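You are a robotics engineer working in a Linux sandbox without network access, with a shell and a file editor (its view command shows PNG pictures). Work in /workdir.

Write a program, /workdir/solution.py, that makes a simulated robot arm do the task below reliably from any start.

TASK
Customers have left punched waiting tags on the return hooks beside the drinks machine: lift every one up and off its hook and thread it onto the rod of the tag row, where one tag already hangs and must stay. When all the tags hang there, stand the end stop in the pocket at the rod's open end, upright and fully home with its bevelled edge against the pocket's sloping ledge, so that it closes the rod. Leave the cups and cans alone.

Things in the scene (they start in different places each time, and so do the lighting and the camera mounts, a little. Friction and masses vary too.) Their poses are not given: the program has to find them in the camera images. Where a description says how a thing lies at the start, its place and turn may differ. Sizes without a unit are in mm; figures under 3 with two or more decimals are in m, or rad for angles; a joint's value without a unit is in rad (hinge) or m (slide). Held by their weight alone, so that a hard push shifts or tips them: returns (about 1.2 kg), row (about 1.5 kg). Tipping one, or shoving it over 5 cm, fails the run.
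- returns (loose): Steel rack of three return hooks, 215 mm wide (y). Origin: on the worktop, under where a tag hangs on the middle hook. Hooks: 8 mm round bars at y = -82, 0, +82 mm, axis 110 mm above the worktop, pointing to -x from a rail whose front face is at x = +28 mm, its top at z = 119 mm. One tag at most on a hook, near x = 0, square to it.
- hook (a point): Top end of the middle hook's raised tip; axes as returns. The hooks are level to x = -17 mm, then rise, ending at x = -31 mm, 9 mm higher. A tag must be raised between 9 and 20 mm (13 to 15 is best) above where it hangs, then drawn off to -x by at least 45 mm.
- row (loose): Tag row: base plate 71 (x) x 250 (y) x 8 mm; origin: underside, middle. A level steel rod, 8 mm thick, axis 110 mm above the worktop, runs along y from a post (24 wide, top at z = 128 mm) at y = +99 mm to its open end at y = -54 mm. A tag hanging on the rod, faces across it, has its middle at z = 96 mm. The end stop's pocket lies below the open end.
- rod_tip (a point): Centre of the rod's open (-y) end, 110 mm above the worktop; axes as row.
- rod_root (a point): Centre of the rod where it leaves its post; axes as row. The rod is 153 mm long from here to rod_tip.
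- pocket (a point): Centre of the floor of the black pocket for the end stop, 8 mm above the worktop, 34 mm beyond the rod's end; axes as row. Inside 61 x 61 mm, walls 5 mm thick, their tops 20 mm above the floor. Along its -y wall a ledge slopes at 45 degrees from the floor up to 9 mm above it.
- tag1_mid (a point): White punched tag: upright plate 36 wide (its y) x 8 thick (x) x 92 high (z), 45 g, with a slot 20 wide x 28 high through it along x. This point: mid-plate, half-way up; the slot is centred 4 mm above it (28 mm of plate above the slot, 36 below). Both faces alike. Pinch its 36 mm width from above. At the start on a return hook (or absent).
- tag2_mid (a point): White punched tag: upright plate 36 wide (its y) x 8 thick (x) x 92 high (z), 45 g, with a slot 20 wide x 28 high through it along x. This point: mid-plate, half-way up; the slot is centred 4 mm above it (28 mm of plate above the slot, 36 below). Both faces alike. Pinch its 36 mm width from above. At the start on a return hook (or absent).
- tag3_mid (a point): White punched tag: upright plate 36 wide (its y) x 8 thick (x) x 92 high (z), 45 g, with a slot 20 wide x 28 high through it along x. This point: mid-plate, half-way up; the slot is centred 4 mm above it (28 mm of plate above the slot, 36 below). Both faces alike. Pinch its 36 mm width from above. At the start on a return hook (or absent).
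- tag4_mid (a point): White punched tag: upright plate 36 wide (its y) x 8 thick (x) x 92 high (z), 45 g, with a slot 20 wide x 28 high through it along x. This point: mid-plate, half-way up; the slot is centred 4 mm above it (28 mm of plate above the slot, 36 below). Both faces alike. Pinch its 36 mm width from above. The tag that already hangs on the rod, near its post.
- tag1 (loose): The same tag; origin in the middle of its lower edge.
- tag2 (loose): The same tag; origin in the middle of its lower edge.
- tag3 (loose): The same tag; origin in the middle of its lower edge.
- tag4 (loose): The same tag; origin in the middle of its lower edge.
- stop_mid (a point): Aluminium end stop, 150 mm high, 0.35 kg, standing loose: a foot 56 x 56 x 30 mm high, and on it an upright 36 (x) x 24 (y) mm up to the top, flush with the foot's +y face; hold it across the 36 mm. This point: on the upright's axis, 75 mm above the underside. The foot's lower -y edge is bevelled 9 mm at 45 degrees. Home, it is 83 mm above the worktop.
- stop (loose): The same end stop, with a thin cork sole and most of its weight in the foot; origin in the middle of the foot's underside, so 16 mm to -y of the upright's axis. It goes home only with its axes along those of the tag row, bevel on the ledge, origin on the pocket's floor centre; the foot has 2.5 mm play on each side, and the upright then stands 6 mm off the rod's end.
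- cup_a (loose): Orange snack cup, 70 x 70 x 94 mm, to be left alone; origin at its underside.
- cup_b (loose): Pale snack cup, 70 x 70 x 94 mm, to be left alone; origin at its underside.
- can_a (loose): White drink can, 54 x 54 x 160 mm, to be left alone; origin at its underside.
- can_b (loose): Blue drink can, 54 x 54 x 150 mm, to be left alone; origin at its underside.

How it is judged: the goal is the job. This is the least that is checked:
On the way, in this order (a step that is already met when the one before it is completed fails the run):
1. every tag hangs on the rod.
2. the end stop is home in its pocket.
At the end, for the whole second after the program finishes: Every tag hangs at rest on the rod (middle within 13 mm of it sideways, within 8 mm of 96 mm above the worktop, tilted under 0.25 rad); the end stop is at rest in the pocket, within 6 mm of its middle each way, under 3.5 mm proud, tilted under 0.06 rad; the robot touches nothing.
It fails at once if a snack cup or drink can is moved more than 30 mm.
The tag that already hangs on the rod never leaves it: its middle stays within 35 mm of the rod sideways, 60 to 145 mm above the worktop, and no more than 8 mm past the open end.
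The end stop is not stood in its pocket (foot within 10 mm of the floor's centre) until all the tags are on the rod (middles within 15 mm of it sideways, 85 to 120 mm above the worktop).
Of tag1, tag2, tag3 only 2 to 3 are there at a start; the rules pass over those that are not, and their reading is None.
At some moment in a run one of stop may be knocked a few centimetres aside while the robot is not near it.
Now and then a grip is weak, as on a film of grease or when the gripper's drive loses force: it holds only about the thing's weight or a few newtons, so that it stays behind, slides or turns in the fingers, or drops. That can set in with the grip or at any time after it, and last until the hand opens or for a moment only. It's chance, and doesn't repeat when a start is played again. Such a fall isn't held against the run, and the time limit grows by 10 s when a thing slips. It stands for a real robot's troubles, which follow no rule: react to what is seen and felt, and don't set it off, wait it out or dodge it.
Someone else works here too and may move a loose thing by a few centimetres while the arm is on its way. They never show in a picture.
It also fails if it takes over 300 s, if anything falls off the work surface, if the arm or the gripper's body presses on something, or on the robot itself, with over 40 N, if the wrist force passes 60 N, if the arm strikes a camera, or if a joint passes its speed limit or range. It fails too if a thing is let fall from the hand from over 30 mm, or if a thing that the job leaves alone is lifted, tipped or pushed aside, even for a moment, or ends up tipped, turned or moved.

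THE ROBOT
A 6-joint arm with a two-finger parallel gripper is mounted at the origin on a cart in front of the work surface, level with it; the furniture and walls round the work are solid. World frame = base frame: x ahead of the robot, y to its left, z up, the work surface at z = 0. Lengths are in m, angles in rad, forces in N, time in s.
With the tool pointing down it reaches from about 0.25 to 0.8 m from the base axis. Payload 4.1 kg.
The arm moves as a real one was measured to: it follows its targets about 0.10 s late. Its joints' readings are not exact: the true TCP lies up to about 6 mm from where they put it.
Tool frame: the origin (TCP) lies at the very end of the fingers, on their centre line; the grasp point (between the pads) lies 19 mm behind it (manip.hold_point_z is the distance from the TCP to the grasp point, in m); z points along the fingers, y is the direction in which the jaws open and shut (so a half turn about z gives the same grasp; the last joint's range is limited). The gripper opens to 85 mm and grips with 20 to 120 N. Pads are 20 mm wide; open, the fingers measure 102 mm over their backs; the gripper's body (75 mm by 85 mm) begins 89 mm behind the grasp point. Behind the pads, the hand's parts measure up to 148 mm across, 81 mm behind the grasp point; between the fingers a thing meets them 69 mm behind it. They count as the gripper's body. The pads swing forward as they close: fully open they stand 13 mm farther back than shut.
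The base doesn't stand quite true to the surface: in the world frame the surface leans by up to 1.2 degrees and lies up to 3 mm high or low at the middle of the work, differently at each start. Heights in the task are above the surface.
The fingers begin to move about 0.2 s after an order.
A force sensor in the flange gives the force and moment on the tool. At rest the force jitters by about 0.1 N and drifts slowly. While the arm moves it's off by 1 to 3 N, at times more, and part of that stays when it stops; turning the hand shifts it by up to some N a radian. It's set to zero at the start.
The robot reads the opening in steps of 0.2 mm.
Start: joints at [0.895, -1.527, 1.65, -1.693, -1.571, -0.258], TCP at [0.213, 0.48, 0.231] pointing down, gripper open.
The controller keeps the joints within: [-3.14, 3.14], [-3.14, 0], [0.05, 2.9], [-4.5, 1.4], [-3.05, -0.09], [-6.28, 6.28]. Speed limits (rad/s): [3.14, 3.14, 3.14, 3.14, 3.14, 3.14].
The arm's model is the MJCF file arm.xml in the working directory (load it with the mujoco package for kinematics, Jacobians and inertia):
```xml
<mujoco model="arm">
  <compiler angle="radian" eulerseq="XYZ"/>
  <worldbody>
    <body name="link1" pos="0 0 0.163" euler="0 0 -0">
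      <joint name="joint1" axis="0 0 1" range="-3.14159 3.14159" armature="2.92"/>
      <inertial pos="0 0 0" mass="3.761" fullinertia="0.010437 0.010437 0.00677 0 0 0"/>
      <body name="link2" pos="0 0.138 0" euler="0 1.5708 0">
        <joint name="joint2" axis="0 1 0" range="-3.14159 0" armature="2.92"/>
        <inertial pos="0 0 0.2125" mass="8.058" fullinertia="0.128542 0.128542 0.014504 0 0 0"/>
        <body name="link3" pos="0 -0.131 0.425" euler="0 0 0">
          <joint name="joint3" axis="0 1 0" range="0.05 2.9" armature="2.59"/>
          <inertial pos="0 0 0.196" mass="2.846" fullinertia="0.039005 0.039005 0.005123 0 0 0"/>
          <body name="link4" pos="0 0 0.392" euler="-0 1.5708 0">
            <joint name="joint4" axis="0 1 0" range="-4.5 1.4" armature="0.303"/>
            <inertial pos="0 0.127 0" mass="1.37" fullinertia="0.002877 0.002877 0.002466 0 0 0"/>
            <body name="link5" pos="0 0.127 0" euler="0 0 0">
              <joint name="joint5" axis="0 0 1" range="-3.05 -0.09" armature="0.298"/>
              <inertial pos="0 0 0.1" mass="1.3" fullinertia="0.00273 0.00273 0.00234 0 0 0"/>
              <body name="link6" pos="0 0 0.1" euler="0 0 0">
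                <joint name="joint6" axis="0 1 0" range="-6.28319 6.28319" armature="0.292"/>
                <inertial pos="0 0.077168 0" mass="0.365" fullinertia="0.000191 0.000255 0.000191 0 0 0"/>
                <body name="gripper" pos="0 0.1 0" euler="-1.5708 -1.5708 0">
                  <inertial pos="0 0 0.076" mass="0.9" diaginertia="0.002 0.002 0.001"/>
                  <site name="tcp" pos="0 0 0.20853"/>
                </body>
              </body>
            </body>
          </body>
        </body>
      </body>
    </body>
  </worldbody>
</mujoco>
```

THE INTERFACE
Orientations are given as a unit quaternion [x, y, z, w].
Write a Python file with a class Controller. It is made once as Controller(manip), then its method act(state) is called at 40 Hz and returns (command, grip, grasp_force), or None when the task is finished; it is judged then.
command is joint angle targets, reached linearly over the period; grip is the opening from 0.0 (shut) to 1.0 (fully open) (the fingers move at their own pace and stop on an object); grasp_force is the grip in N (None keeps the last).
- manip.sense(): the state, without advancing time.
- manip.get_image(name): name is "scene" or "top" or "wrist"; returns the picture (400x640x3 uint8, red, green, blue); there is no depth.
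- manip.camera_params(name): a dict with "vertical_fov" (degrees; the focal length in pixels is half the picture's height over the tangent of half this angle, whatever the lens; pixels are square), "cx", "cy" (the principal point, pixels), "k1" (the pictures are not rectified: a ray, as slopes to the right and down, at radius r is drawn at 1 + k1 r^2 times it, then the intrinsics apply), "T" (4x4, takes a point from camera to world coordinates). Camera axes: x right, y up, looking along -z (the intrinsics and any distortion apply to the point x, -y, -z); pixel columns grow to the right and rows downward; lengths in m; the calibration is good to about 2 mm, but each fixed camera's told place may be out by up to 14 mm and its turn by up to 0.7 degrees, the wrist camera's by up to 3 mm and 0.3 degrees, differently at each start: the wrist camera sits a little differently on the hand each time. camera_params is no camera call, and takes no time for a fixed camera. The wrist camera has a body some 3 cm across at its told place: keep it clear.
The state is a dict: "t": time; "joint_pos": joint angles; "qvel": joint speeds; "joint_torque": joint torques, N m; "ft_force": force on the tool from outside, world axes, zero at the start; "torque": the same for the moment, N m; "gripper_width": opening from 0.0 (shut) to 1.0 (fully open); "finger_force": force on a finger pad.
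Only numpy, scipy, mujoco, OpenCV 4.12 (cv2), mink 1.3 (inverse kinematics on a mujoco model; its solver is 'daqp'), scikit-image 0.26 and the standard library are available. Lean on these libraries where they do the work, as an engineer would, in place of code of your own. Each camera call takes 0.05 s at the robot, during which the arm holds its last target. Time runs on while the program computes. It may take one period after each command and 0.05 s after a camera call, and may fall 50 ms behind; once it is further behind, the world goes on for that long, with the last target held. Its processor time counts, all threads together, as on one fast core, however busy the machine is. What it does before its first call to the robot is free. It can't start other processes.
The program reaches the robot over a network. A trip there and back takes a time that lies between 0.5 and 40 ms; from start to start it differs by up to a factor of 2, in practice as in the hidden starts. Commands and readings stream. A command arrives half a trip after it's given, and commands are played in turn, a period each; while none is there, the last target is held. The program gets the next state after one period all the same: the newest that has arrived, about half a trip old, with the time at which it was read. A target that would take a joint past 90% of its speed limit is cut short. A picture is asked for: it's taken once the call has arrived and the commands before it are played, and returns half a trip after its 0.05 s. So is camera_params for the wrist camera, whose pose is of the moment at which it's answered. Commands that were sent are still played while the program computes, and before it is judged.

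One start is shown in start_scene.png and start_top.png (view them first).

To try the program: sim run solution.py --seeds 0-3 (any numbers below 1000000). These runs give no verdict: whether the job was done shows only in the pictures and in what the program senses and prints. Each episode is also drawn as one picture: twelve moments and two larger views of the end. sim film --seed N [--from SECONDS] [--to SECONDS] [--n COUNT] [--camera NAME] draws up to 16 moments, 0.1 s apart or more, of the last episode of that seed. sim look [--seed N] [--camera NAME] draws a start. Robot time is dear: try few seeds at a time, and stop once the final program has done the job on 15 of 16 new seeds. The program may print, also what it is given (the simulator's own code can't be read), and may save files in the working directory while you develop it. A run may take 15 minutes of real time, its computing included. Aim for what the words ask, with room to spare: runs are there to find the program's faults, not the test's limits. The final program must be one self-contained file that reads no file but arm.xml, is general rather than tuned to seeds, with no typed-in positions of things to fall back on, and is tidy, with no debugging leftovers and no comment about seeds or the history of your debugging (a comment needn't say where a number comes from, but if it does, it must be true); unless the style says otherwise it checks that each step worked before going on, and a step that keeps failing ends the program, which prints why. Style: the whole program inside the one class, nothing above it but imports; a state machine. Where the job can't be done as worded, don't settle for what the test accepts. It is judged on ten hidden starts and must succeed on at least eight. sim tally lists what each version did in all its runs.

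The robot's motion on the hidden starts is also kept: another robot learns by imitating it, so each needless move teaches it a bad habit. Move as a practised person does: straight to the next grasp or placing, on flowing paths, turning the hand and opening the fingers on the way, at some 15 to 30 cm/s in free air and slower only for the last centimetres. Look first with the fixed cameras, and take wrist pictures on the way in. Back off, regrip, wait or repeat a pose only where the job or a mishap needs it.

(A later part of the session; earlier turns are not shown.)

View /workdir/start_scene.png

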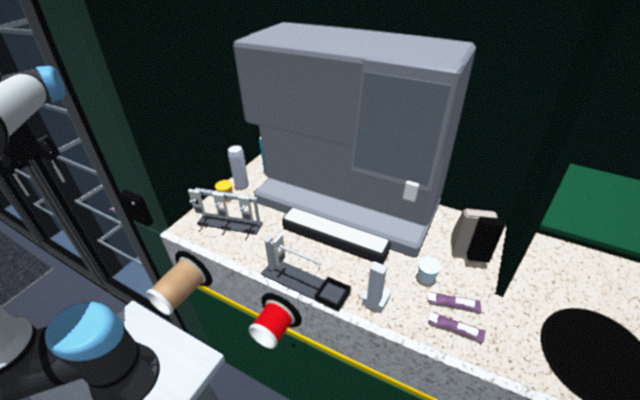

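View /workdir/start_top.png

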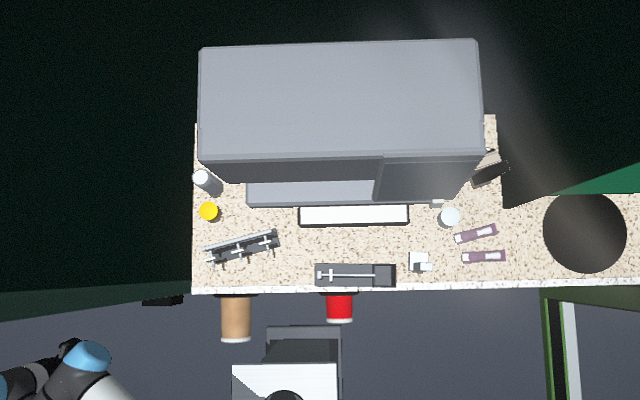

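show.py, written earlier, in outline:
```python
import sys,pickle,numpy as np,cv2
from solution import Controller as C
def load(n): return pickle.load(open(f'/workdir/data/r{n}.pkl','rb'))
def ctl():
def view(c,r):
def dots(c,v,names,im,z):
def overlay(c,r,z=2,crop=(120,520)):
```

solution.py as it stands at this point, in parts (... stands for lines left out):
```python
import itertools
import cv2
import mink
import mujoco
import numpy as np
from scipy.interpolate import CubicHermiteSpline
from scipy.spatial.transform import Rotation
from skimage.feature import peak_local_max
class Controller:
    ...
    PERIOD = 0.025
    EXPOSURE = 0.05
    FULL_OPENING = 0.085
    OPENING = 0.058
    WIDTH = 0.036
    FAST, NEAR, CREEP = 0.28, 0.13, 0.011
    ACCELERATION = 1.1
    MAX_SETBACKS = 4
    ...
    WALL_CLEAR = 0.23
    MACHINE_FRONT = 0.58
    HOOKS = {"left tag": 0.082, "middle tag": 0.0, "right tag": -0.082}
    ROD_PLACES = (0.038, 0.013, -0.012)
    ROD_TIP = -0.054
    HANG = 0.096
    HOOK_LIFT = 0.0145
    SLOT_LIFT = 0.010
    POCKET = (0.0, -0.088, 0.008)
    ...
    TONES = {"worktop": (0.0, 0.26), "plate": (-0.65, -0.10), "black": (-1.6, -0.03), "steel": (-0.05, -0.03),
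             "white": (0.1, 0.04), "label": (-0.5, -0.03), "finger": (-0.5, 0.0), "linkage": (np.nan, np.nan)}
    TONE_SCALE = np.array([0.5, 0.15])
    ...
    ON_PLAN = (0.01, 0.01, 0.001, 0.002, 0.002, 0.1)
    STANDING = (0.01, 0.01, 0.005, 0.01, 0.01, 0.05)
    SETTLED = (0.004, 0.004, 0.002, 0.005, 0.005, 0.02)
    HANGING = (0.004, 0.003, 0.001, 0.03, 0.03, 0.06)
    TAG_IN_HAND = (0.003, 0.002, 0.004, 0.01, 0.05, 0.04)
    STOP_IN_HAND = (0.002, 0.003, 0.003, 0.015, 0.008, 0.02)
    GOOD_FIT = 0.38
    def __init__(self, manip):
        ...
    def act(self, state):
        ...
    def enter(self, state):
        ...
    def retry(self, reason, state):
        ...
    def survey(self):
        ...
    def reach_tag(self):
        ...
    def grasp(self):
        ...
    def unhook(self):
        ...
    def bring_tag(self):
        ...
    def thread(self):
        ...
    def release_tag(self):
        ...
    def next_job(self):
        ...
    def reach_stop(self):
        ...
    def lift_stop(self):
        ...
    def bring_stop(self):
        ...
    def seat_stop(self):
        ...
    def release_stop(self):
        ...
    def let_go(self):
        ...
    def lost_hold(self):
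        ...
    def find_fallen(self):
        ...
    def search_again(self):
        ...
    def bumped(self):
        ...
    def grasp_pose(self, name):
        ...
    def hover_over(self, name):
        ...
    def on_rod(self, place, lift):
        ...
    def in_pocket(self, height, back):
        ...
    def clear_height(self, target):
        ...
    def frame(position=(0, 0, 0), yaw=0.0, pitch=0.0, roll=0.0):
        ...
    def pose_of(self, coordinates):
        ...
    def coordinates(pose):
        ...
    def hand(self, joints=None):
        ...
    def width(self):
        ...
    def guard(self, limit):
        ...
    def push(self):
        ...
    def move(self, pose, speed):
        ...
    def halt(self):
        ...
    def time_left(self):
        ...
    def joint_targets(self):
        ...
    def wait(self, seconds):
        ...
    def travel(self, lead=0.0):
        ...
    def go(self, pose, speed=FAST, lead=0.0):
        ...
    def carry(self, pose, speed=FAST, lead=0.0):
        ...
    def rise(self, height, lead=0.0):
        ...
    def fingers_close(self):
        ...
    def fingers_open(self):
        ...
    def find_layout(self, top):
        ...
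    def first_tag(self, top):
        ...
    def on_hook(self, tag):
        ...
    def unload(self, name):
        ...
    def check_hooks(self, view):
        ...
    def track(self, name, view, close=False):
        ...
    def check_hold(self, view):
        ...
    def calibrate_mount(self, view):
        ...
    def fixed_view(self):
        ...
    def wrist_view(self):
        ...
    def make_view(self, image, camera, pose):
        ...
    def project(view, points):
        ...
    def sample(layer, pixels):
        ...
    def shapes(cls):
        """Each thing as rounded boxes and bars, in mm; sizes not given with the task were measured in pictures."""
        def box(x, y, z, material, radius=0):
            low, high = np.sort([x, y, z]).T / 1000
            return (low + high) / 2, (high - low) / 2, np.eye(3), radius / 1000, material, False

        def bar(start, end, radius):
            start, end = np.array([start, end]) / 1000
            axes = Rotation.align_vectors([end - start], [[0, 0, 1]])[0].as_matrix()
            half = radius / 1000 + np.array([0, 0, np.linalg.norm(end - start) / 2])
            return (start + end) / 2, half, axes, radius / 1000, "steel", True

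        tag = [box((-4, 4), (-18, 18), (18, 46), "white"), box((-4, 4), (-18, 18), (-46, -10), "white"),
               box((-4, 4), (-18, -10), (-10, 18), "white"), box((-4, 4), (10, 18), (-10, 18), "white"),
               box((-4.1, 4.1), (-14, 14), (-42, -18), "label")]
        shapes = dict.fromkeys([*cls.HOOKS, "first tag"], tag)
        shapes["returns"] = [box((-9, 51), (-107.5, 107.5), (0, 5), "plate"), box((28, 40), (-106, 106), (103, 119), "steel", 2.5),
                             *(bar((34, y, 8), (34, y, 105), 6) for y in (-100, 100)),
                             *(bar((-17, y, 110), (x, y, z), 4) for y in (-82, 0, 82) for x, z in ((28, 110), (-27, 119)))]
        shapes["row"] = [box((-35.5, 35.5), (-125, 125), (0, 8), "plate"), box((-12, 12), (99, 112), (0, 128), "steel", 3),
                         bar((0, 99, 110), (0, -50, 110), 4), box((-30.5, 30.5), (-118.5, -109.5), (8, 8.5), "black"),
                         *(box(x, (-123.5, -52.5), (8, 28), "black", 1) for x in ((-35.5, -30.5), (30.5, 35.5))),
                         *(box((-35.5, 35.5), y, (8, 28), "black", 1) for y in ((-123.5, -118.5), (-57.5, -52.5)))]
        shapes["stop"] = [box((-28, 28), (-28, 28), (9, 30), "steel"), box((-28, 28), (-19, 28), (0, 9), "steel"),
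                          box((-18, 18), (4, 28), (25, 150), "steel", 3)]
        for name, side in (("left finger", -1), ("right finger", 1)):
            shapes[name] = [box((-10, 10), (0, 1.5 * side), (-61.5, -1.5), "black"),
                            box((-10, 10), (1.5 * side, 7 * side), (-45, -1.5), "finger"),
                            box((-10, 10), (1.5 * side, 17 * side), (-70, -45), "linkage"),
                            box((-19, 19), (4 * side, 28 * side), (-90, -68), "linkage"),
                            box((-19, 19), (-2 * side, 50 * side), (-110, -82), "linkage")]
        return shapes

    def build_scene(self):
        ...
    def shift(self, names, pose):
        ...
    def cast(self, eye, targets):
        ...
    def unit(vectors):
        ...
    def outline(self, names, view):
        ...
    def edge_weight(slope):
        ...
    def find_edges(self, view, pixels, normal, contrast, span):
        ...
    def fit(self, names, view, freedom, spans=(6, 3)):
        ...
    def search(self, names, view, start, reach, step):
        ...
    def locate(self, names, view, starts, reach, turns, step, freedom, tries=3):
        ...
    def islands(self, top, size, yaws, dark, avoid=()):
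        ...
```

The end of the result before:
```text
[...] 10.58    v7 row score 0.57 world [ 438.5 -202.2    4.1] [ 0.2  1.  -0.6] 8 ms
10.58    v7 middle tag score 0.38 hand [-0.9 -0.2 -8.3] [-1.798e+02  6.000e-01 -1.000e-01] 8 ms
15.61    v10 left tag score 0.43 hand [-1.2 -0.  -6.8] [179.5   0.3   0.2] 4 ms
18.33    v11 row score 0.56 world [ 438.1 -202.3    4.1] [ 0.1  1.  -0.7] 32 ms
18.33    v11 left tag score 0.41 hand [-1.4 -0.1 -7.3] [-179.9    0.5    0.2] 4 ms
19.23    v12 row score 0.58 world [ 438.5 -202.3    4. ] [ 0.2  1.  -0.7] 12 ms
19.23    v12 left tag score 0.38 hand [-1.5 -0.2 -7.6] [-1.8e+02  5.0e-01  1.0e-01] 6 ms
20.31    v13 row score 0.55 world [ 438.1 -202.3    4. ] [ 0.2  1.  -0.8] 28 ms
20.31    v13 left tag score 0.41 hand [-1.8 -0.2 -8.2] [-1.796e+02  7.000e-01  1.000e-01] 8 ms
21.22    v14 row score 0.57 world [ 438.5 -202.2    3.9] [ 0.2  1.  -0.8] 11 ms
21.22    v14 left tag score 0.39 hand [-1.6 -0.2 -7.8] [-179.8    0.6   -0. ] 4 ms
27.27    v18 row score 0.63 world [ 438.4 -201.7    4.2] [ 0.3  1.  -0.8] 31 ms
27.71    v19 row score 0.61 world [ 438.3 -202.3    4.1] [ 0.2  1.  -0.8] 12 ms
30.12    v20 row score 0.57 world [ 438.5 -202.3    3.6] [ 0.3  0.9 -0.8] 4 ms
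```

```bash
cd /workdir; python3 - <<'E'
from show import *
c=ctl(); out=[]
for n,i in [(1933,3),(1933,4),(1933,5),(1933,8),(1933,10),(1891,13),(1941,5),(1941,12),(1941,2)]:
    r=load(n)['views'][i]; im=overlay(c,r,4,(280,430)); out.append(im[170*4:330*4])
sheet(out,3,'a0.png')
E
```

View /workdir/a0.png

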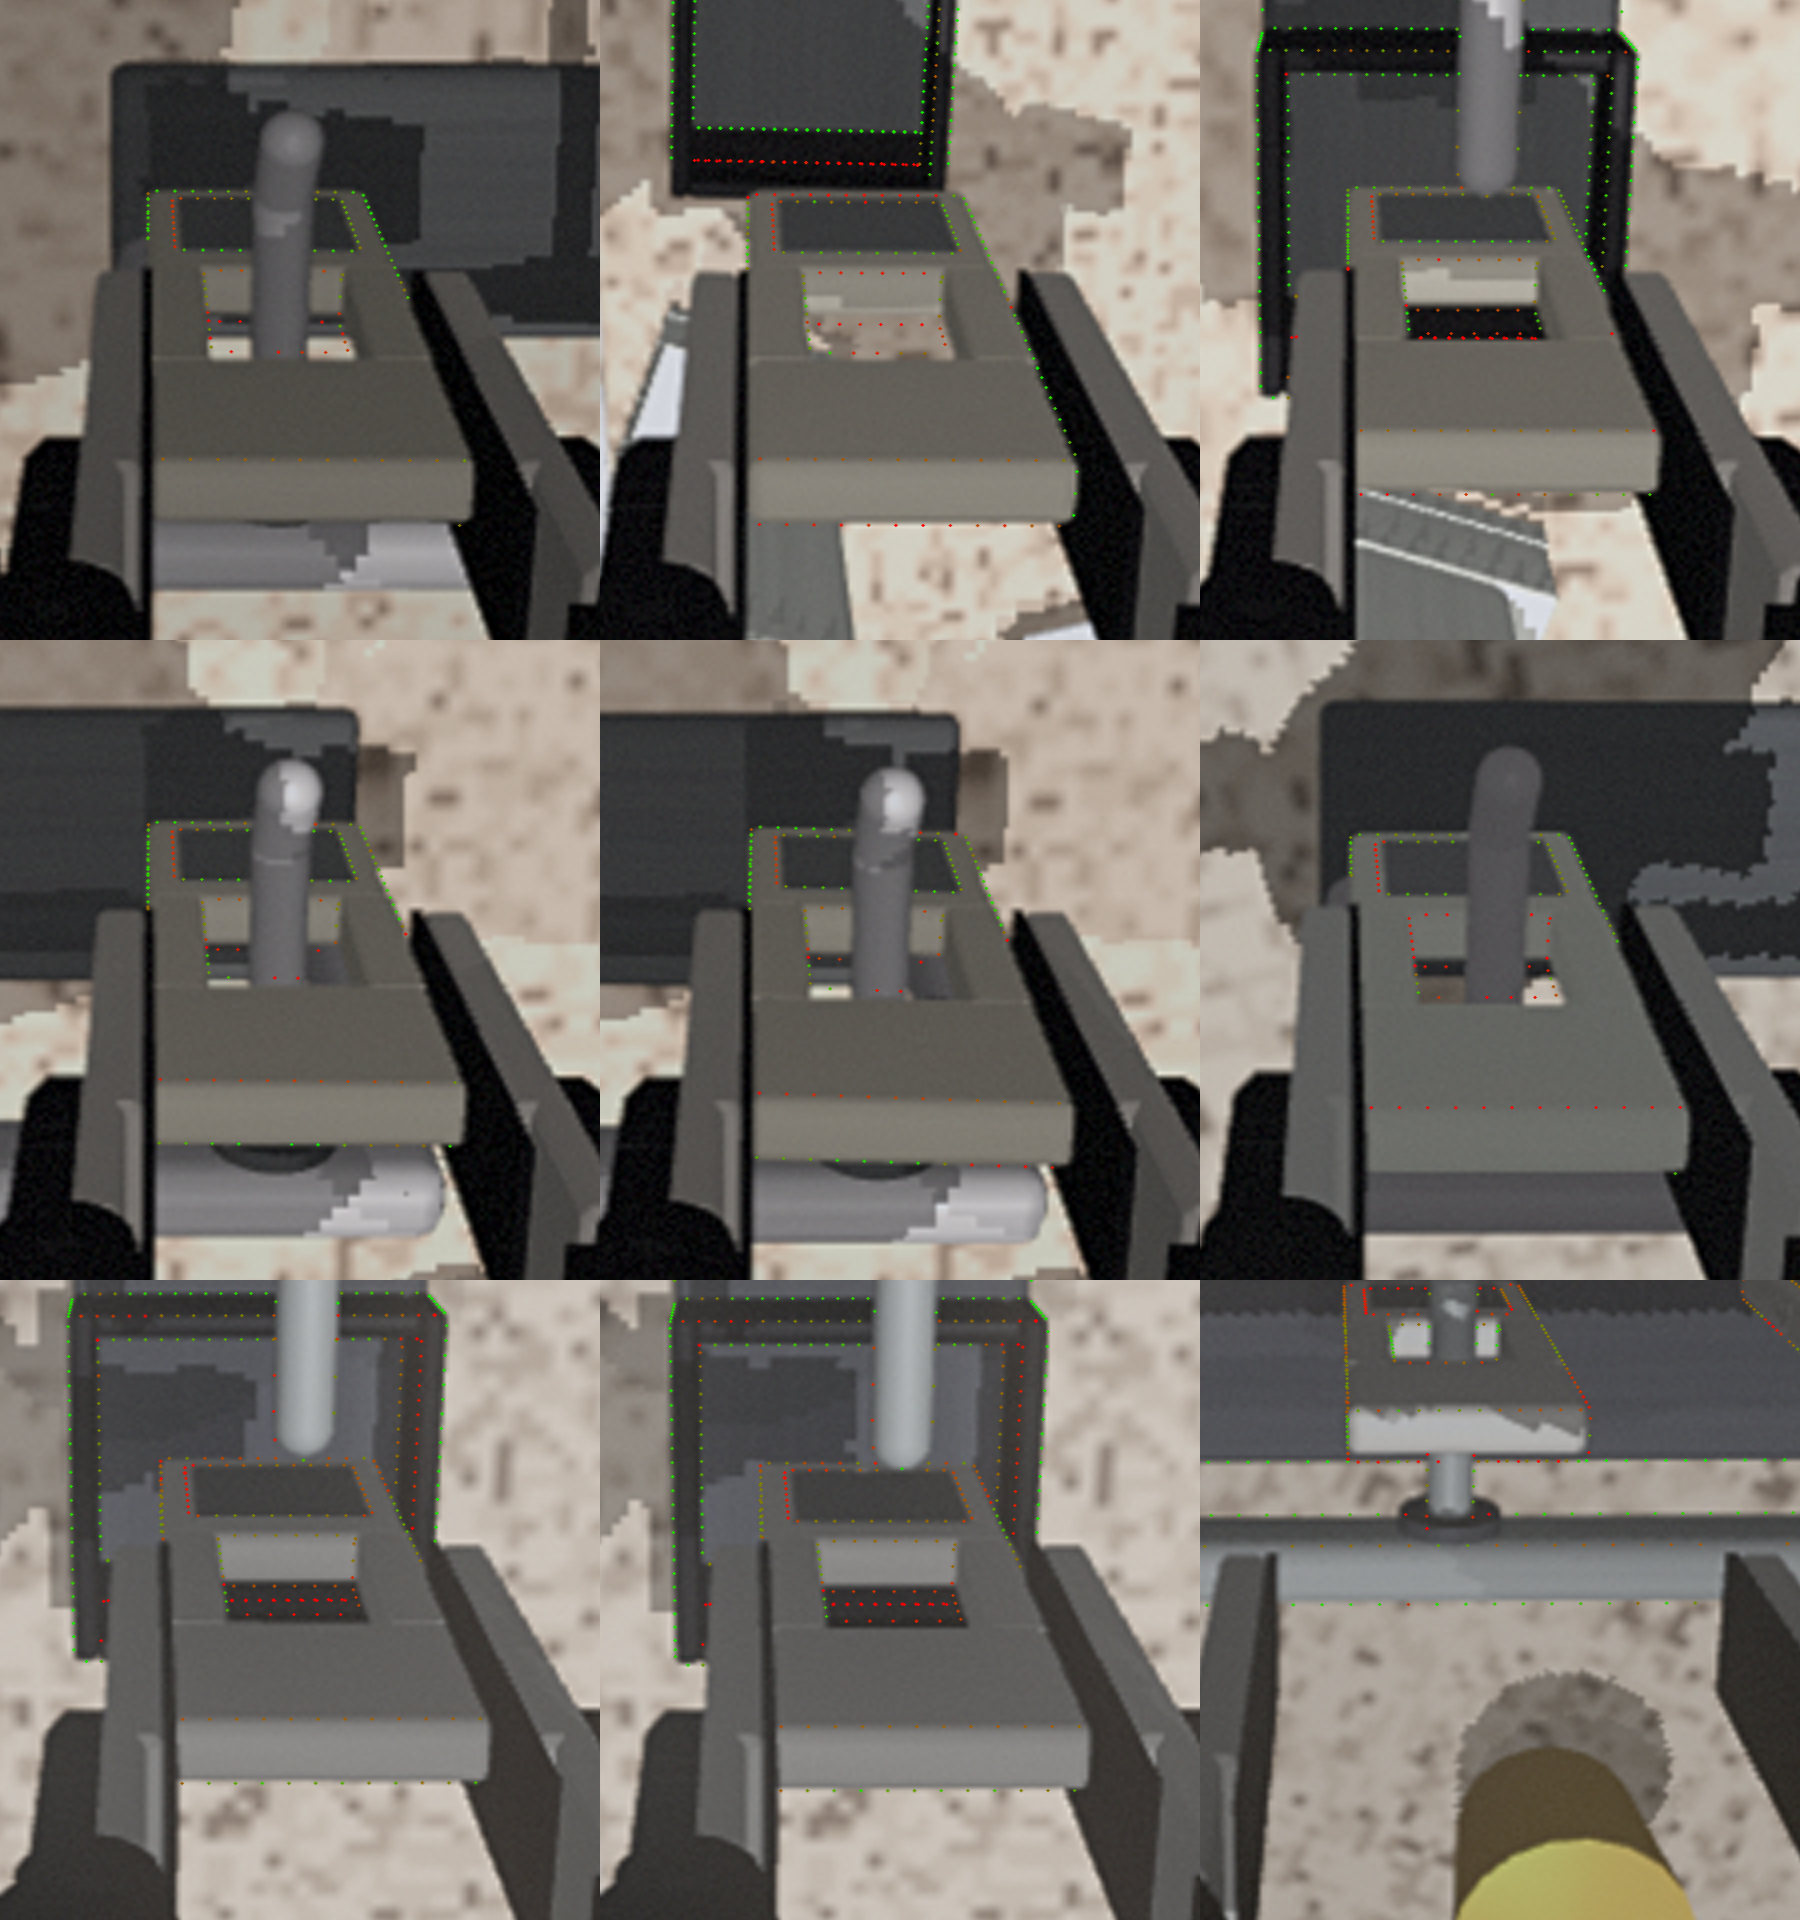

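```bash
cd /workdir; python3 - <<'E'
from show import *
c=ctl()
for n in (1884,1891,1889,1888,1922,1930,1933,1941):
    D=load(n); s=''; last=None
    for st,out,name,lim,push in D['log']:
        k=(round(st['finger_force']/4)*4,round(st['gripper_width']*85)) if st['finger_force']>0 else (0,)
        if k!=last: s+=f" {st['t']:.2f}:{k}"
        last=k
    print(n,s)
    mx={}
    for st,out,name,lim,push in D['log']:
        if lim: mx[(name,lim)]=max(mx.get((name,lim),0),round(float(np.linalg.norm(push)),1))
    print('   ',mx)
D=load(1933)
for st,out,name,lim,push in D['log']:
    t=st['t']
    if 7.5<t<8.5 or 13.1<t<13.9: print(round(t,2),name,c.hand(st['joint_pos'])[:3,3]*1000,st['ft_force'],round(st['gripper_width']*85,1),round(st['finger_force'],1))
E
```

```text
1884  0.02:(0,) 4.57:(24, 35) 4.59:(40, 34) 9.59:(8, 36) 9.62:(0,) 12.90:(24, 35) 12.93:(40, 34) 18.23:(8, 36) 18.25:(0,) 21.39:(24, 35) 21.42:(40, 34) 26.21:(8, 36) 26.23:(0,) 29.73:(0, 38) 29.75:(32, 35) 29.77:(40, 35) 34.65:(0, 36) 34.67:(0,)
    {('reach_tag', 20.0): 3.8, ('grasp', 12.0): 2.6, ('unhook', 7.0): 4.5, ('unhook', 20.0): 1.9, ('bring_tag', 20.0): 3.8, ('bring_tag', 10.0): 2.9, ('thread', 10.0): 2.1, ('thread', 6.0): 2.2, ('release_tag', 6.0): 1.4, ('reach_stop', 20.0): 2.7, ('lift_stop', 20.0): 8.9, ('bring_stop', 12.0): 3.7, ('seat_stop', 12.0): 2.9, ('seat_stop', 20.0): 3.1}
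1891  0.02:(0,) 4.66:(0, 37) 4.68:(44, 34) 4.71:(40, 34) 9.44:(0,) 12.73:(0, 37) 12.76:(44, 34) 12.78:(40, 34) 17.23:(0,) 20.73:(0, 37) 20.75:(44, 34) 20.77:(40, 34) 21.81:(0,) 23.88:(4, 37) 23.91:(44, 34) 23.93:(40, 34) 28.44:(0,) 32.83:(44, 35) 33.01:(40, 35) 38.68:(44, 35) 38.98:(0,)
    {('reach_tag', 20.0): 3.1, ('grasp', 12.0): 2.0, ('unhook', 7.0): 4.9, ('unhook', 20.0): 2.5, ('bring_tag', 20.0): 3.9, ('bring_tag', 10.0): 2.4, ('thread', 10.0): 2.3, ('thread', 6.0): 2.3, ('release_tag', 6.0): 1.9, ('reach_stop', 20.0): 3.3, ('lift_stop', 20.0): 7.0, ('bring_stop', 12.0): 3.5, ('seat_stop', 12.0): 2.2, ('seat_stop', 20.0): 2.9}
1889  0.02:(0,) 4.73:(24, 35) 4.76:(40, 34) 5.01:(20, 35) 5.03:(12, 35) 5.06:(8, 36) 9.79:(0,) 13.03:(24, 35) 13.06:(40, 34) 18.25:(4, 36) 18.27:(0,) 21.52:(24, 35) 21.54:(40, 34) 26.23:(4, 36) 26.26:(0,) 29.18:(36, 35) 29.20:(40, 35) 33.16:(44, 35) 33.23:(40, 35) 33.38:(0, 36) 33.41:(0,)
    {('reach_tag', 20.0): 6.2, ('grasp', 12.0): 2.5, ('unhook', 7.0): 4.8, ('unhook', 20.0): 2.7, ('bring_tag', 20.0): 5.7, ('bring_tag', 10.0): 2.6, ('thread', 10.0): 1.6, ('thread', 6.0): 2.4, ('release_tag', 6.0): 1.7, ('reach_stop', 20.0): 3.8, ('lift_stop', 20.0): 8.4, ('bring_stop', 12.0): 3.8, ('seat_stop', 12.0): 3.6, ('seat_stop', 20.0): 2.6}
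1888  0.03:(0,) 4.79:(0, 36) 4.82:(40, 34) 9.76:(28, 35) 9.78:(0,) 13.59:(0, 36) 13.62:(40, 34) 18.63:(28, 35) 18.66:(0,) 22.94:(0, 36) 22.97:(40, 35) 29.06:(44, 35) 29.16:(40, 35) 29.28:(20, 36) 29.31:(0,)
    {('reach_tag', 20.0): 4.7, ('grasp', 12.0): 2.6, ('unhook', 7.0): 4.1, ('unhook', 20.0): 2.9, ('bring_tag', 20.0): 5.3, ('bring_tag', 10.0): 3.9, ('thread', 10.0): 1.8, ('thread', 6.0): 1.9, ('release_tag', 6.0): 1.3, ('reach_stop', 20.0): 3.4, ('lift_stop', 20.0): 5.9, ('bring_stop', 12.0): 4.0, ('seat_stop', 12.0): 2.8, ('seat_stop', 20.0): 0.9}
1922  0.02:(0,) 5.58:(44, 34) 5.61:(40, 34) 11.28:(0,) 14.50:(44, 34) 14.53:(40, 34) 15.28:(20, 35) 15.31:(12, 35) 15.33:(4, 36) 15.41:(48, 34) 19.75:(0,) 23.84:(40, 35) 23.87:(44, 35) 24.02:(40, 35) 27.62:(44, 35) 27.90:(0, 37) 27.93:(0,)
    {('reach_tag', 20.0): 5.8, ('grasp', 12.0): 2.2, ('unhook', 7.0): 4.5, ('unhook', 20.0): 1.8, ('bring_tag', 20.0): 5.9, ('bring_tag', 10.0): 2.5, ('thread', 10.0): 1.8, ('thread', 6.0): 2.2, ('release_tag', 6.0): 2.1, ('reach_stop', 20.0): 6.3, ('lift_stop', 20.0): 7.6, ('bring_stop', 12.0): 3.7, ('seat_stop', 12.0): 2.7, ('seat_stop', 20.0): 2.0}
1930  0.03:(0,) 4.73:(0, 36) 4.76:(40, 34) 9.72:(28, 35) 9.75:(0,) 12.68:(0, 36) 12.71:(40, 34) 17.00:(28, 35) 17.02:(0,) 22.02:(0, 36) 22.05:(40, 35) 27.92:(44, 35) 28.02:(40, 35) 28.14:(20, 36) 28.17:(0,)
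    {('reach_tag', 20.0): 4.1, ('grasp', 12.0): 2.5, ('unhook', 7.0): 4.4, ('unhook', 20.0): 1.8, ('bring_tag', 20.0): 4.2, ('bring_tag', 10.0): 2.8, ('thread', 10.0): 2.4, ('thread', 6.0): 2.2, ('release_tag', 6.0): 1.4, ('reach_stop', 20.0): 3.4, ('lift_stop', 20.0): 6.7, ('bring_stop', 12.0): 4.0, ('seat_stop', 12.0): 3.2, ('seat_stop', 20.0): 1.7}
1933  0.02:(0,) 4.47:(24, 35) 4.50:(40, 34) 7.46:(20, 35) 7.57:(4, 36) 7.59:(48, 34) 9.72:(16, 35) 9.75:(0,) 13.27:(24, 35) 13.29:(40, 34) 13.54:(12, 35) 13.57:(8, 36) 13.59:(4, 36) 13.62:(0, 36) 13.64:(48, 34) 14.28:(16, 35) 14.30:(0,) 16.31:(24, 35) 16.33:(40, 34) 21.88:(8, 36) 21.91:(0,) 24.88:(32, 35) 24.90:(40, 35) 28.43:(44, 35) 28.52:(40, 35) 28.65:(0, 36) 28.68:(0,)
    {('reach_tag', 20.0): 6.7, ('grasp', 12.0): 2.5, ('unhook', 7.0): 4.6, ('unhook', 20.0): 2.1, ('bring_tag', 20.0): 6.7, ('bring_tag', 10.0): 3.0, ('thread', 10.0): 1.4, ('thread', 6.0): 2.0, ('release_tag', 6.0): 1.6, ('reach_stop', 20.0): 3.1, ('lift_stop', 20.0): 9.9, ('bring_stop', 12.0): 3.3, ('seat_stop', 12.0): 1.7, ('seat_stop', 20.0): 2.6}
1941  0.02:(0,) 4.66:(44, 34) 4.68:(40, 34) 11.81:(0,) 15.11:(44, 34) 15.13:(40, 34) 22.24:(0,) 25.56:(40, 35) 29.68:(44, 35) 29.76:(40, 35) 29.91:(0,)
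    {('reach_tag', 20.0): 3.8, ('grasp', 12.0): 2.3, ('unhook', 7.0): 5.3, ('unhook', 20.0): 2.1, ('bring_tag', 20.0): 5.2, ('bring_tag', 10.0): 2.6, ('thread', 10.0): 2.9, ('thread', 6.0): 2.2, ('release_tag', 6.0): 2.0, ('reach_stop', 20.0): 2.6, ('lift_stop', 20.0): 6.7, ('bring_stop', 12.0): 3.6, ('seat_stop', 12.0): 1.4, ('seat_stop', 20.0): 1.2}
7.57 bring_tag [ 445.06 -358.61  210.18] [ 1.42  0.16 -0.07] 35.7 3.4
7.59 bring_tag [ 445.1  -358.71  210.2 ] [ 1.6   0.06 -0.25] 33.7 46.8
7.62 bring_tag [ 445.12 -358.75  210.2 ] [ 1.43 -0.04 -0.21] 33.7 46.5
7.64 bring_tag [ 445.11 -358.73  210.24] [ 1.41 -0.04 -0.34] 33.7 46.5
7.67 bring_tag [ 445.14 -358.55  210.26] [ 1.35 -0.47 -0.39] 33.7 46.5
7.69 bring_tag [ 445.12 -358.14  210.23] [ 1.07 -1.18 -0.25] 33.7 46.5
7.72 bring_tag [ 445.11 -357.42  210.19] [ 0.83 -0.29 -0.02] 33.7 46.5
7.74 bring_tag [ 445.16 -356.41  209.91] [ 1.82 -0.62  0.91] 33.7 46.5
7.77 bring_tag [ 445.2  -355.21  209.31] [1.74 0.48 1.04] 33.7 46.5
7.79 bring_tag [ 445.29 -354.08  208.18] [2.04 0.5  1.6 ] 33.7 46.6
7.82 bring_tag [ 445.4  -353.12  206.33] [2.03 0.39 2.6 ] 33.7 46.6
7.84 bring_tag [ 445.47 -352.45  203.74] [0.64 0.77 1.71] 33.7 46.6
7.87 bring_tag [ 445.51 -351.93  200.38] [1.79 0.72 1.65] 33.7 46.6
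7.89 bring_tag [ 445.51 -351.61  196.35] [ 1.65 -0.13  0.67] 33.7 46.6
7.92 bring_tag [ 445.46 -351.31  191.79] [ 1.39 -1.09  0.18] 33.7 46.6
7.94 bring_tag [ 445.45 -351.04  186.84] [ 1.19 -1.5  -0.37] 33.7 46.6
7.97 bring_tag [ 445.38 -350.82  181.56] [ 1.27 -0.25  0.76] 33.7 46.6
7.99 bring_tag [ 445.32 -350.59  176.22] [ 1.96 -0.32  0.46] 33.7 46.6
8.02 bring_tag [ 445.25 -350.4   170.81] [1.28 0.57 0.53] 33.7 46.6
8.04 bring_tag [ 445.22 -350.19  165.34] [ 1.75 -0.01 -0.84] 33.7 46.6
8.07 bring_tag [ 445.17 -350.    159.85] [ 1.28  0.32 -0.59] 33.7 46.6
8.09 bring_tag [ 445.13 -349.82  154.35] [ 1.34  0.95 -0.48] 33.7 46.6
8.12 bring_tag [ 445.1  -349.64  148.91] [ 0.37  0.65 -0.  ] 33.7 46.6
8.14 bring_tag [ 445.04 -349.44  143.58] [ 0.43 -0.31 -0.6 ] 33.7 46.6
8.17 bring_tag [ 444.98 -349.23  138.44] [ 0.45 -1.19  0.13] 33.7 46.6
8.19 bring_tag [ 444.92 -349.03  133.64] [ 0.08 -1.53 -0.74] 33.7 46.6
8.22 bring_tag [ 444.85 -348.84  129.28] [ 0.38 -1.63 -0.46] 33.7 46.6
8.24 bring_tag [ 444.78 -348.66  125.39] [ 1.14 -0.47 -0.88] 33.7 46.6
8.27 bring_tag [ 444.73 -348.52  122.18] [ 1.77 -0.44 -1.16] 33.7 46.6
8.29 bring_tag [ 444.68 -348.41  119.58] [ 1.51 -0.8  -0.95] 33.7 46.6
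8.32 thread [ 444.62 -348.33  117.56] [ 1.55  0.07 -0.9 ] 33.7 46.6
8.34 thread [ 444.64 -348.23  116.05] [ 2.17 -0.31 -1.28] 33.7 46.6
8.37 thread [ 444.63 -348.25  115.07] [ 1.41  0.1  -1.46] 33.7 46.6
8.47 thread [ 444.76 -348.34  113.89] [ 1.67 -0.12 -0.32] 33.7 46.6
13.12 grasp [471.97 162.14 101.65] [6.42 3.11 0.02] 56.5 0.0
13.14 grasp [471.99 162.15 101.55] [ 6.64  2.89 -0.06] 53.2 0.0
13.17 grasp [472.02 162.16 101.52] [ 6.49  2.91 -0.07] 49.5 0.0
13.19 grasp [472.05 162.15 101.52] [ 6.51  3.01 -0.03] 45.8 0.0
13.22 grasp [472.02 162.19 101.48] [ 6.18  3.07 -0.06] 42.2 0.0
13.24 grasp [472.06 162.19 101.5 ] [6.64 2.8  0.09] 38.5 0.0
13.27 grasp [472.08 162.16 101.51] [5.44 2.45 5.24] 34.8 22.6
13.29 grasp [472.2  162.17 101.65] [6.94 3.57 3.37] 34.2 41.6
13.32 grasp [472.27 162.2  101.72] [6.66 3.13 2.16] 34.2 41.5
13.34 unhook [472.26 162.18 101.69] [6.69 3.07 2.21] 34.2 41.5
13.37 unhook [472.27 162.17 101.7 ] [6.53 3.11 2.54] 34.2 41.5
13.39 unhook [472.24 162.17 101.69] [6.69 2.91 2.46] 34.2 41.5
13.42 unhook [472.26 162.18 101.69] [6.85 2.87 2.25] 34.2 41.5
13.44 unhook [472.26 162.17 101.73] [6.96 3.11 1.76] 34.2 41.5
13.47 unhook [472.16 162.19 101.82] [ 6.41  2.86 -0.34] 34.2 41.4
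13.49 unhook [472.04 162.17 102.11] [ 6.44  2.4  -1.45] 34.2 41.4
13.52 unhook [471.95 162.16 102.83] [ 6.88  1.99 -1.41] 34.2 41.4
13.54 unhook [471.85 162.17 103.98] [ 7.05  2.16 -1.55] 35.4 12.1
13.57 unhook [471.88 162.13 105.62] [ 6.51  2.4  -1.45] 35.5 7.5
13.59 unhook [471.92 162.16 107.56] [ 6.97  3.05 -0.42] 35.7 3.3
13.62 unhook [472.04 162.15 109.66] [7.01 2.85 0.49] 35.7 1.0
13.64 unhook [472.16 162.18 111.6 ] [7.16 3.12 0.02] 33.9 46.5
13.67 unhook [472.26 162.17 113.19] [ 6.72  3.07 -0.17] 33.9 46.5
13.69 unhook [472.39 162.2  114.45] [ 6.68  3.25 -0.39] 33.9 46.6
13.72 unhook [472.41 162.21 115.23] [ 6.04  3.13 -0.5 ] 33.9 46.6
13.82 unhook [472.29 162.16 116.13] [ 6.33  3.35 -0.76] 33.9 46.6
13.85 unhook [472.25 162.16 116.16] [ 6.29  3.22 -0.66] 33.9 46.6
13.88 unhook [472.25 162.17 116.16] [ 6.48  3.17 -0.84] 33.9 46.6
```

```bash
cd /workdir; cat > t5.py <<'E'
from show import *
import re,importlib,sys
src=open('solution.py').read()
R=[load(n) for n in (1884,1891,1889,1888,1930,1941)]
def mk(r,lab,rb):
    s=src.replace('(18, 46), "white")','(18, 46), "white", %s)'%r).replace('(-46, -10), "white")','(-46, -10), "white", %s)'%r).replace('(-10, 18), "white")','(-12, 20), "white", %s)'%rb).replace('(-14, 14), (-42, -18)',lab)
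    g={}; exec(s,g); c=g['Controller'].__new__(g['Controller']); c.build_scene(); c.riders={}; return c
for r,lab,rb in [(0,'(-14, 14), (-42, -18)',0),(1,'(-14, 14), (-42, -18)',1),(1,'(-13.5, 13.5), (-42, -18)',1),(1.5,'(-13.5, 13.5), (-42, -18)',1.5),(1.5,'(-13, 13), (-42, -18)',1.5),(1.5,'(-13.5, 13.5), (-41, -18)',1.5),(1.5,'(-13.5, 13.5), (-41, -17)',1.5),(2,'(-13.5, 13.5), (-41, -18)',2)]:
    c=mk(r,lab,rb); A=[];B=[]
    for D in R:
        for v in D['views'][2:]:
            for names,P,sc in v['fits']:
                if names[0] in c.HOOKS and sc>.3 and v['state']!='release_tag':
                    w=view(c,v); c.poses=dict(P); s=c.fit(names,w,(.004,.004,.006,.02,.03,.05),(4,3,3))
                    if v['held']: A.append([s,*(np.linalg.inv(w['hand'])@c.poses[names[0]])[:3,3]*1000])
                    else: B.append([s,(np.linalg.inv(P['returns'])@c.poses[names[0]])[2,3]*1000])
    print(r,lab,np.mean(A,0),np.std(A,0),np.min(A,0)[0].round(2),np.mean(B,0),np.std(B,0),np.min(B,0)[0].round(2))
E
python3 t5.py
cat > t6.py <<'E'
from show import *
import glob
c=ctl(); absent={5:1,6:2,7:1,8:1,9:2,10:0,11:0,13:0,14:0,15:2,17:1}
for k,f in enumerate(sorted(glob.glob('data/p0*'),key=lambda f:int(f.split('_')[2][:-4]))):
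    d=pickle.load(open(f,'rb')); c.poses={}; c.riders={'row':[],'returns':[]}
    top,sc=[c.make_view(d[n][0],d[n][1],d[n][1]['T']) for n in ('top','scene')]
    c.find_layout(top); out=[]
    for v in (top,sc):
        for t in c.HOOKS: c.poses[t]=c.on_hook(t)
        c.riders['returns']=list(c.HOOKS)
        s0=c.locate(['returns'],v,[c.poses['returns']],(.04,.04),[0],.004,(.01,.01,.01,.01,.01,.03),1)
        out.append(np.array([c.locate([t],v,[c.on_hook(t)],(.008,0),[0],.002,(.003,.001,.001,.01,.01,.02),1) for t in c.HOOKS]))
    print(k,absent.get(k,'-'),round(s0,2),out[0],out[1],out[0]+out[1])
E
python3 t6.py
```

```text
0 (-14, 14), (-42, -18) [ 0.46 -1.58  0.24  7.82] [0.05 0.46 0.26 1.18] 0.37 [ 0.52 91.54] [0.06 1.09] 0.41
1 (-14, 14), (-42, -18) [ 0.47 -1.47  0.43  7.35] [0.06 0.57 0.21 1.17] 0.35 [ 0.53 93.63] [0.07 1.2 ] 0.42
1 (-13.5, 13.5), (-42, -18) [ 0.52 -1.22  0.38  6.81] [0.06 0.42 0.17 0.94] 0.42 [ 0.54 93.73] [0.06 1.13] 0.45
1.5 (-13.5, 13.5), (-42, -18) [ 0.52 -1.    0.34  6.21] [0.06 0.42 0.15 0.89] 0.42 [ 0.54 94.85] [0.06 1.27] 0.44
1.5 (-13, 13), (-42, -18) [ 0.54 -0.27  0.16  4.62] [0.06 0.37 0.16 0.96] 0.44 [ 0.55 95.27] [0.06 1.23] 0.45
1.5 (-13.5, 13.5), (-41, -18) [ 0.52 -1.01  0.33  6.47] [0.06 0.42 0.15 0.85] 0.42 [ 0.54 94.83] [0.06 1.18] 0.44
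1.5 (-13.5, 13.5), (-41, -17) [ 0.53 -0.91  0.31  6.43] [0.06 0.4  0.15 0.82] 0.44 [ 0.55 94.79] [0.06 1.26] 0.44
2 (-13.5, 13.5), (-41, -18) [ 0.52 -0.73  0.29  5.82] [0.06 0.42 0.16 0.91] 0.42 [ 0.54 96.12] [0.06 1.55] 0.41
0 - 0.64 [0.71 0.78 0.51] [0.47 0.47 0.45] [1.18 1.25 0.96]
1 - 0.58 [0.53 0.58 0.69] [0.53 0.32 0.39] [1.06 0.91 1.08]
2 - 0.57 [0.52 0.56 0.59] [0.27 0.41 0.44] [0.79 0.97 1.04]
3 - 0.63 [0.6  0.72 0.51] [0.47 0.48 0.49] [1.07 1.2  1.  ]
4 - 0.57 [0.52 0.78 0.71] [0.41 0.49 0.47] [0.94 1.27 1.18]
5 1 0.59 [0.69 0.53 0.47] [0.54 0.17 0.56] [1.23 0.7  1.03]
6 2 0.61 [0.42 0.39 0.51] [0.39 0.38 0.11] [0.81 0.77 0.62]
7 1 0.64 [0.61 0.39 0.73] [0.49 0.18 0.4 ] [1.1  0.57 1.13]
8 1 0.67 [0.48 0.41 0.55] [0.37 0.15 0.33] [0.85 0.56 0.88]
9 2 0.59 [0.49 0.6  0.22] [0.45 0.55 0.12] [0.93 1.15 0.34]
10 0 0.55 [0.29 0.52 0.5 ] [0.09 0.31 0.36] [0.38 0.83 0.86]
11 0 0.53 [0.28 0.58 0.6 ] [0.33 0.4  0.43] [0.61 0.98 1.03]
12 - 0.62 [0.76 0.54 0.49] [0.5  0.56 0.49] [1.27 1.1  0.97]
13 0 0.66 [0.37 0.73 0.59] [0.14 0.5  0.5 ] [0.51 1.22 1.09]
14 0 0.48 [0.08 0.67 0.64] [0.15 0.34 0.24] [0.23 1.01 0.88]
15 2 0.59 [0.4  0.47 0.35] [0.21 0.26 0.24] [0.61 0.73 0.59]
16 - 0.68 [0.81 0.84 0.55] [0.55 0.49 0.52] [1.36 1.32 1.06]
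17 1 0.53 [0.4  0.1  0.55] [0.26 0.18 0.37] [0.66 0.28 0.92]
```

```bash
cd /workdir; ls; sed -n 1,135p solution.py; cat > t7.py <<'E'
from show import *
c=ctl()
for n in (1884,1891,1889,1888,1922,1930,1933,1941):
    D=load(n); out=[]
    for v in D['views']:
        if v['state']=='bring_tag' and v['fits']:
            w=view(c,v); c.poses=dict(v['fits'][0][1]); c.riders={}
            s=c.locate(['first tag'],w,[c.on_rod(.07,0)],(.02,.002),[0],.002,c.HANGING,1); out.append((round(s,2),round((np.linalg.inv(c.poses['row'])@c.poses['first tag'])[1,3]*1000)))
    v=D['views'][0]; c.poses=dict(v['fits'][0][1]); c.poses['first tag']=c.on_rod(.07,0); s=c.locate(['first tag'],view(c,v),[c.on_rod(.07,0)],(.02,0),[0],.002,c.HANGING,1)
    print(n,out,'top',round(s,2),round((np.linalg.inv(c.poses['row'])@c.poses['first tag'])[1,3]*1000))
E
python3 t7.py
```

```text
a.png
a0.png
a1.png
arm.xml
cams0.pkl
data
dev.py
devtail.py
lib0.py
m_scene.png
m_top.png
o.txt
pics
poses0.pkl
probe0.py
probe1.py
run.sh
runs.log
show.py
solution.py
start_scene.png
start_top.png
t1.py
t2.py
t3.py
t4.py
t5.py
t6.py
vis.py
import itertools

import cv2
import mink
import mujoco
import numpy as np
from scipy.interpolate import CubicHermiteSpline
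from scipy.spatial.transform import Rotation
from skimage.feature import peak_local_max


class Controller:
    """Moves the waiting tags from the return hooks to the rod, then closes the rod with the end stop.

    A state machine. Each state is a generator that yields once per control period and returns the
    next state; `act` also switches state when a held thing is lost or the hand bumps into something.
    Things are found by fitting their outlines to the pictures: the top camera gives the layout and
    the wrist camera the final poses. Poses are 4x4 matrices in the world frame.
    """

    PERIOD = 0.025
    EXPOSURE = 0.05
    FULL_OPENING = 0.085
    OPENING = 0.058
    WIDTH = 0.036
    FAST, NEAR, CREEP = 0.28, 0.13, 0.011
    ACCELERATION = 1.1
    MAX_SETBACKS = 4

    # Furniture: the hand passes the side wall's corner at y = WALL_CLEAR and keeps short of the machine.
    WALL_CLEAR = 0.23
    MACHINE_FRONT = 0.58

    HOOKS = {"left tag": 0.082, "middle tag": 0.0, "right tag": -0.082}
    ROD_PLACES = (0.038, 0.013, -0.012)
    ROD_TIP = -0.054
    HANG = 0.096
    HOOK_LIFT = 0.0145
    SLOT_LIFT = 0.010
    POCKET = (0.0, -0.088, 0.008)

    # Log brightness of a material's top face against the worktop's, and its warmth, log(R*R / (G*B)).
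    TONES = {"worktop": (0.0, 0.26), "plate": (-0.65, -0.10), "black": (-1.6, -0.03), "steel": (-0.05, -0.03),
             "white": (0.1, 0.04), "label": (-0.5, -0.03), "finger": (-0.5, 0.0), "linkage": (np.nan, np.nan)}
    TONE_SCALE = np.array([0.5, 0.15])

    # How far a fit may stray: standard deviations along and about the thing's own x, y and z.
    ON_PLAN = (0.01, 0.01, 0.001, 0.002, 0.002, 0.1)
    STANDING = (0.01, 0.01, 0.005, 0.01, 0.01, 0.05)
    SETTLED = (0.004, 0.004, 0.002, 0.005, 0.005, 0.02)
    HANGING = (0.004, 0.003, 0.001, 0.03, 0.03, 0.06)
    TAG_IN_HAND = (0.003, 0.002, 0.004, 0.01, 0.05, 0.04)
    STOP_IN_HAND = (0.002, 0.003, 0.003, 0.015, 0.008, 0.02)
    GOOD_FIT = 0.38

    def __init__(self, manip):
        self.manip = manip
        self.arm = mink.Configuration(mujoco.MjModel.from_xml_path("arm.xml"))
        self.arm_data = mujoco.MjData(self.arm.model)
        self.tcp_task = mink.FrameTask("tcp", "site", position_cost=1.0, orientation_cost=0.3)
        self.build_scene()
        self.poses, self.riders = {}, {"returns": [], "row": []}
        self.subject = self.held = self.in_hand = None
        self.threaded = []
        self.setbacks = {}
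        self.cameras = {name: manip.camera_params(name) for name in ("top", "wrist")}
        self.state = manip.sense()
        self.arm.update(self.state["joint_pos"])
        self.mount = np.linalg.inv(self.hand()) @ self.cameras["wrist"]["T"]
        self.goal, self.strokes = self.coordinates(self.hand()), []
        self.opening, self.squeeze = self.FULL_OPENING, 40.0
        self.force = self.force_zero = np.array(self.state["ft_force"])
        self.force_limit = None
        self.enter(self.survey)

    # ---------------------------------------------------------------- state machine

    def act(self, state):
        self.state = state
        self.force = 0.5 * (self.force + state["ft_force"])
        if self.held and self.width() < self.WIDTH - 0.008:
            self.enter(self.lost_hold)
        elif self.force_limit and np.linalg.norm(self.push()) > self.force_limit:
            self.enter(self.bumped)
        while True:
            try:
                next(self.routine)
                return self.joint_targets(), self.opening / self.FULL_OPENING, self.squeeze
            except StopIteration as finished:
                if finished.value is None:
                    return None
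                self.enter(finished.value)

    def enter(self, state):
        self.routine = state()

    def retry(self, reason, state):
        """The state to go on with after a setback, or None, which ends the program, if it keeps recurring."""
        reason = f"{self.subject or 'survey'}: {reason}"
        self.setbacks[reason] = self.setbacks.get(reason, 0) + 1
        if self.setbacks[reason] > self.MAX_SETBACKS:
            print(f"Giving up. {reason}, {self.setbacks[reason]} times.")
            return None
        print(f"{self.state['t']:.1f} s, {reason}")
        return state

    def survey(self):
        """Find the row, the rack and the stop from above, and the wrist camera's true seat on the hand."""
        yield
        top = self.fixed_view()
        if not self.find_layout(top):
            return self.retry("the row, the rack and the stop were not all found", self.survey)
        self.calibrate_mount(self.wrist_view())
        self.subject = self.first_tag(top)
        hand = self.hand()
        if hand[1, 3] > self.WALL_CLEAR:
            past_wall = self.hover_over(self.subject)
            past_wall[:3, 3] = hand[0, 3], self.WALL_CLEAR, hand[2, 3]
            self.opening = self.OPENING
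            yield from self.go(past_wall, lead=0.4)
        return self.reach_tag

    def reach_tag(self):
        """Come over the next tag and measure it, and see which hooks still carry one."""
        self.opening = self.OPENING
        self.guard(20.0)
        yield from self.go(self.hover_over(self.subject))
        view = self.wrist_view()
        if not self.track("returns", view):
            return self.retry("the rack is not in sight", self.search_again)
        self.check_hooks(view)
        if self.subject not in self.riders["returns"]:
            return self.retry("not on its hook", self.next_job())
        return self.grasp

1884 [(np.float64(0.59), 79), (np.float64(0.49), 79), (np.float64(0.51), 79)] top 0.82 76
1891 [(np.float64(0.49), 72), (np.float64(0.43), 72), (np.float64(0.4), 72)] top 0.51 72
1889 [(np.float64(0.47), 76), (np.float64(0.5), 76), (np.float64(0.5), 76)] top 0.8 76
1888 [(np.float64(0.43), 78), (0.0, 78)] top 0.54 76
1922 [(np.float64(0.37), 71), (0.0, 70)] top 0.67 69
1930 [(np.float64(0.52), 76), (np.float64(0.45), 76)] top 0.58 72
1933 [(np.float64(0.56), 73), (np.float64(0.58), 73)] top 0.66 72
1941 [(np.float64(0.41), 75), (np.float64(0.39), 74), (np.float64(0.34), 74), (np.float64(0.38), 74)] top 0.76 75
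```

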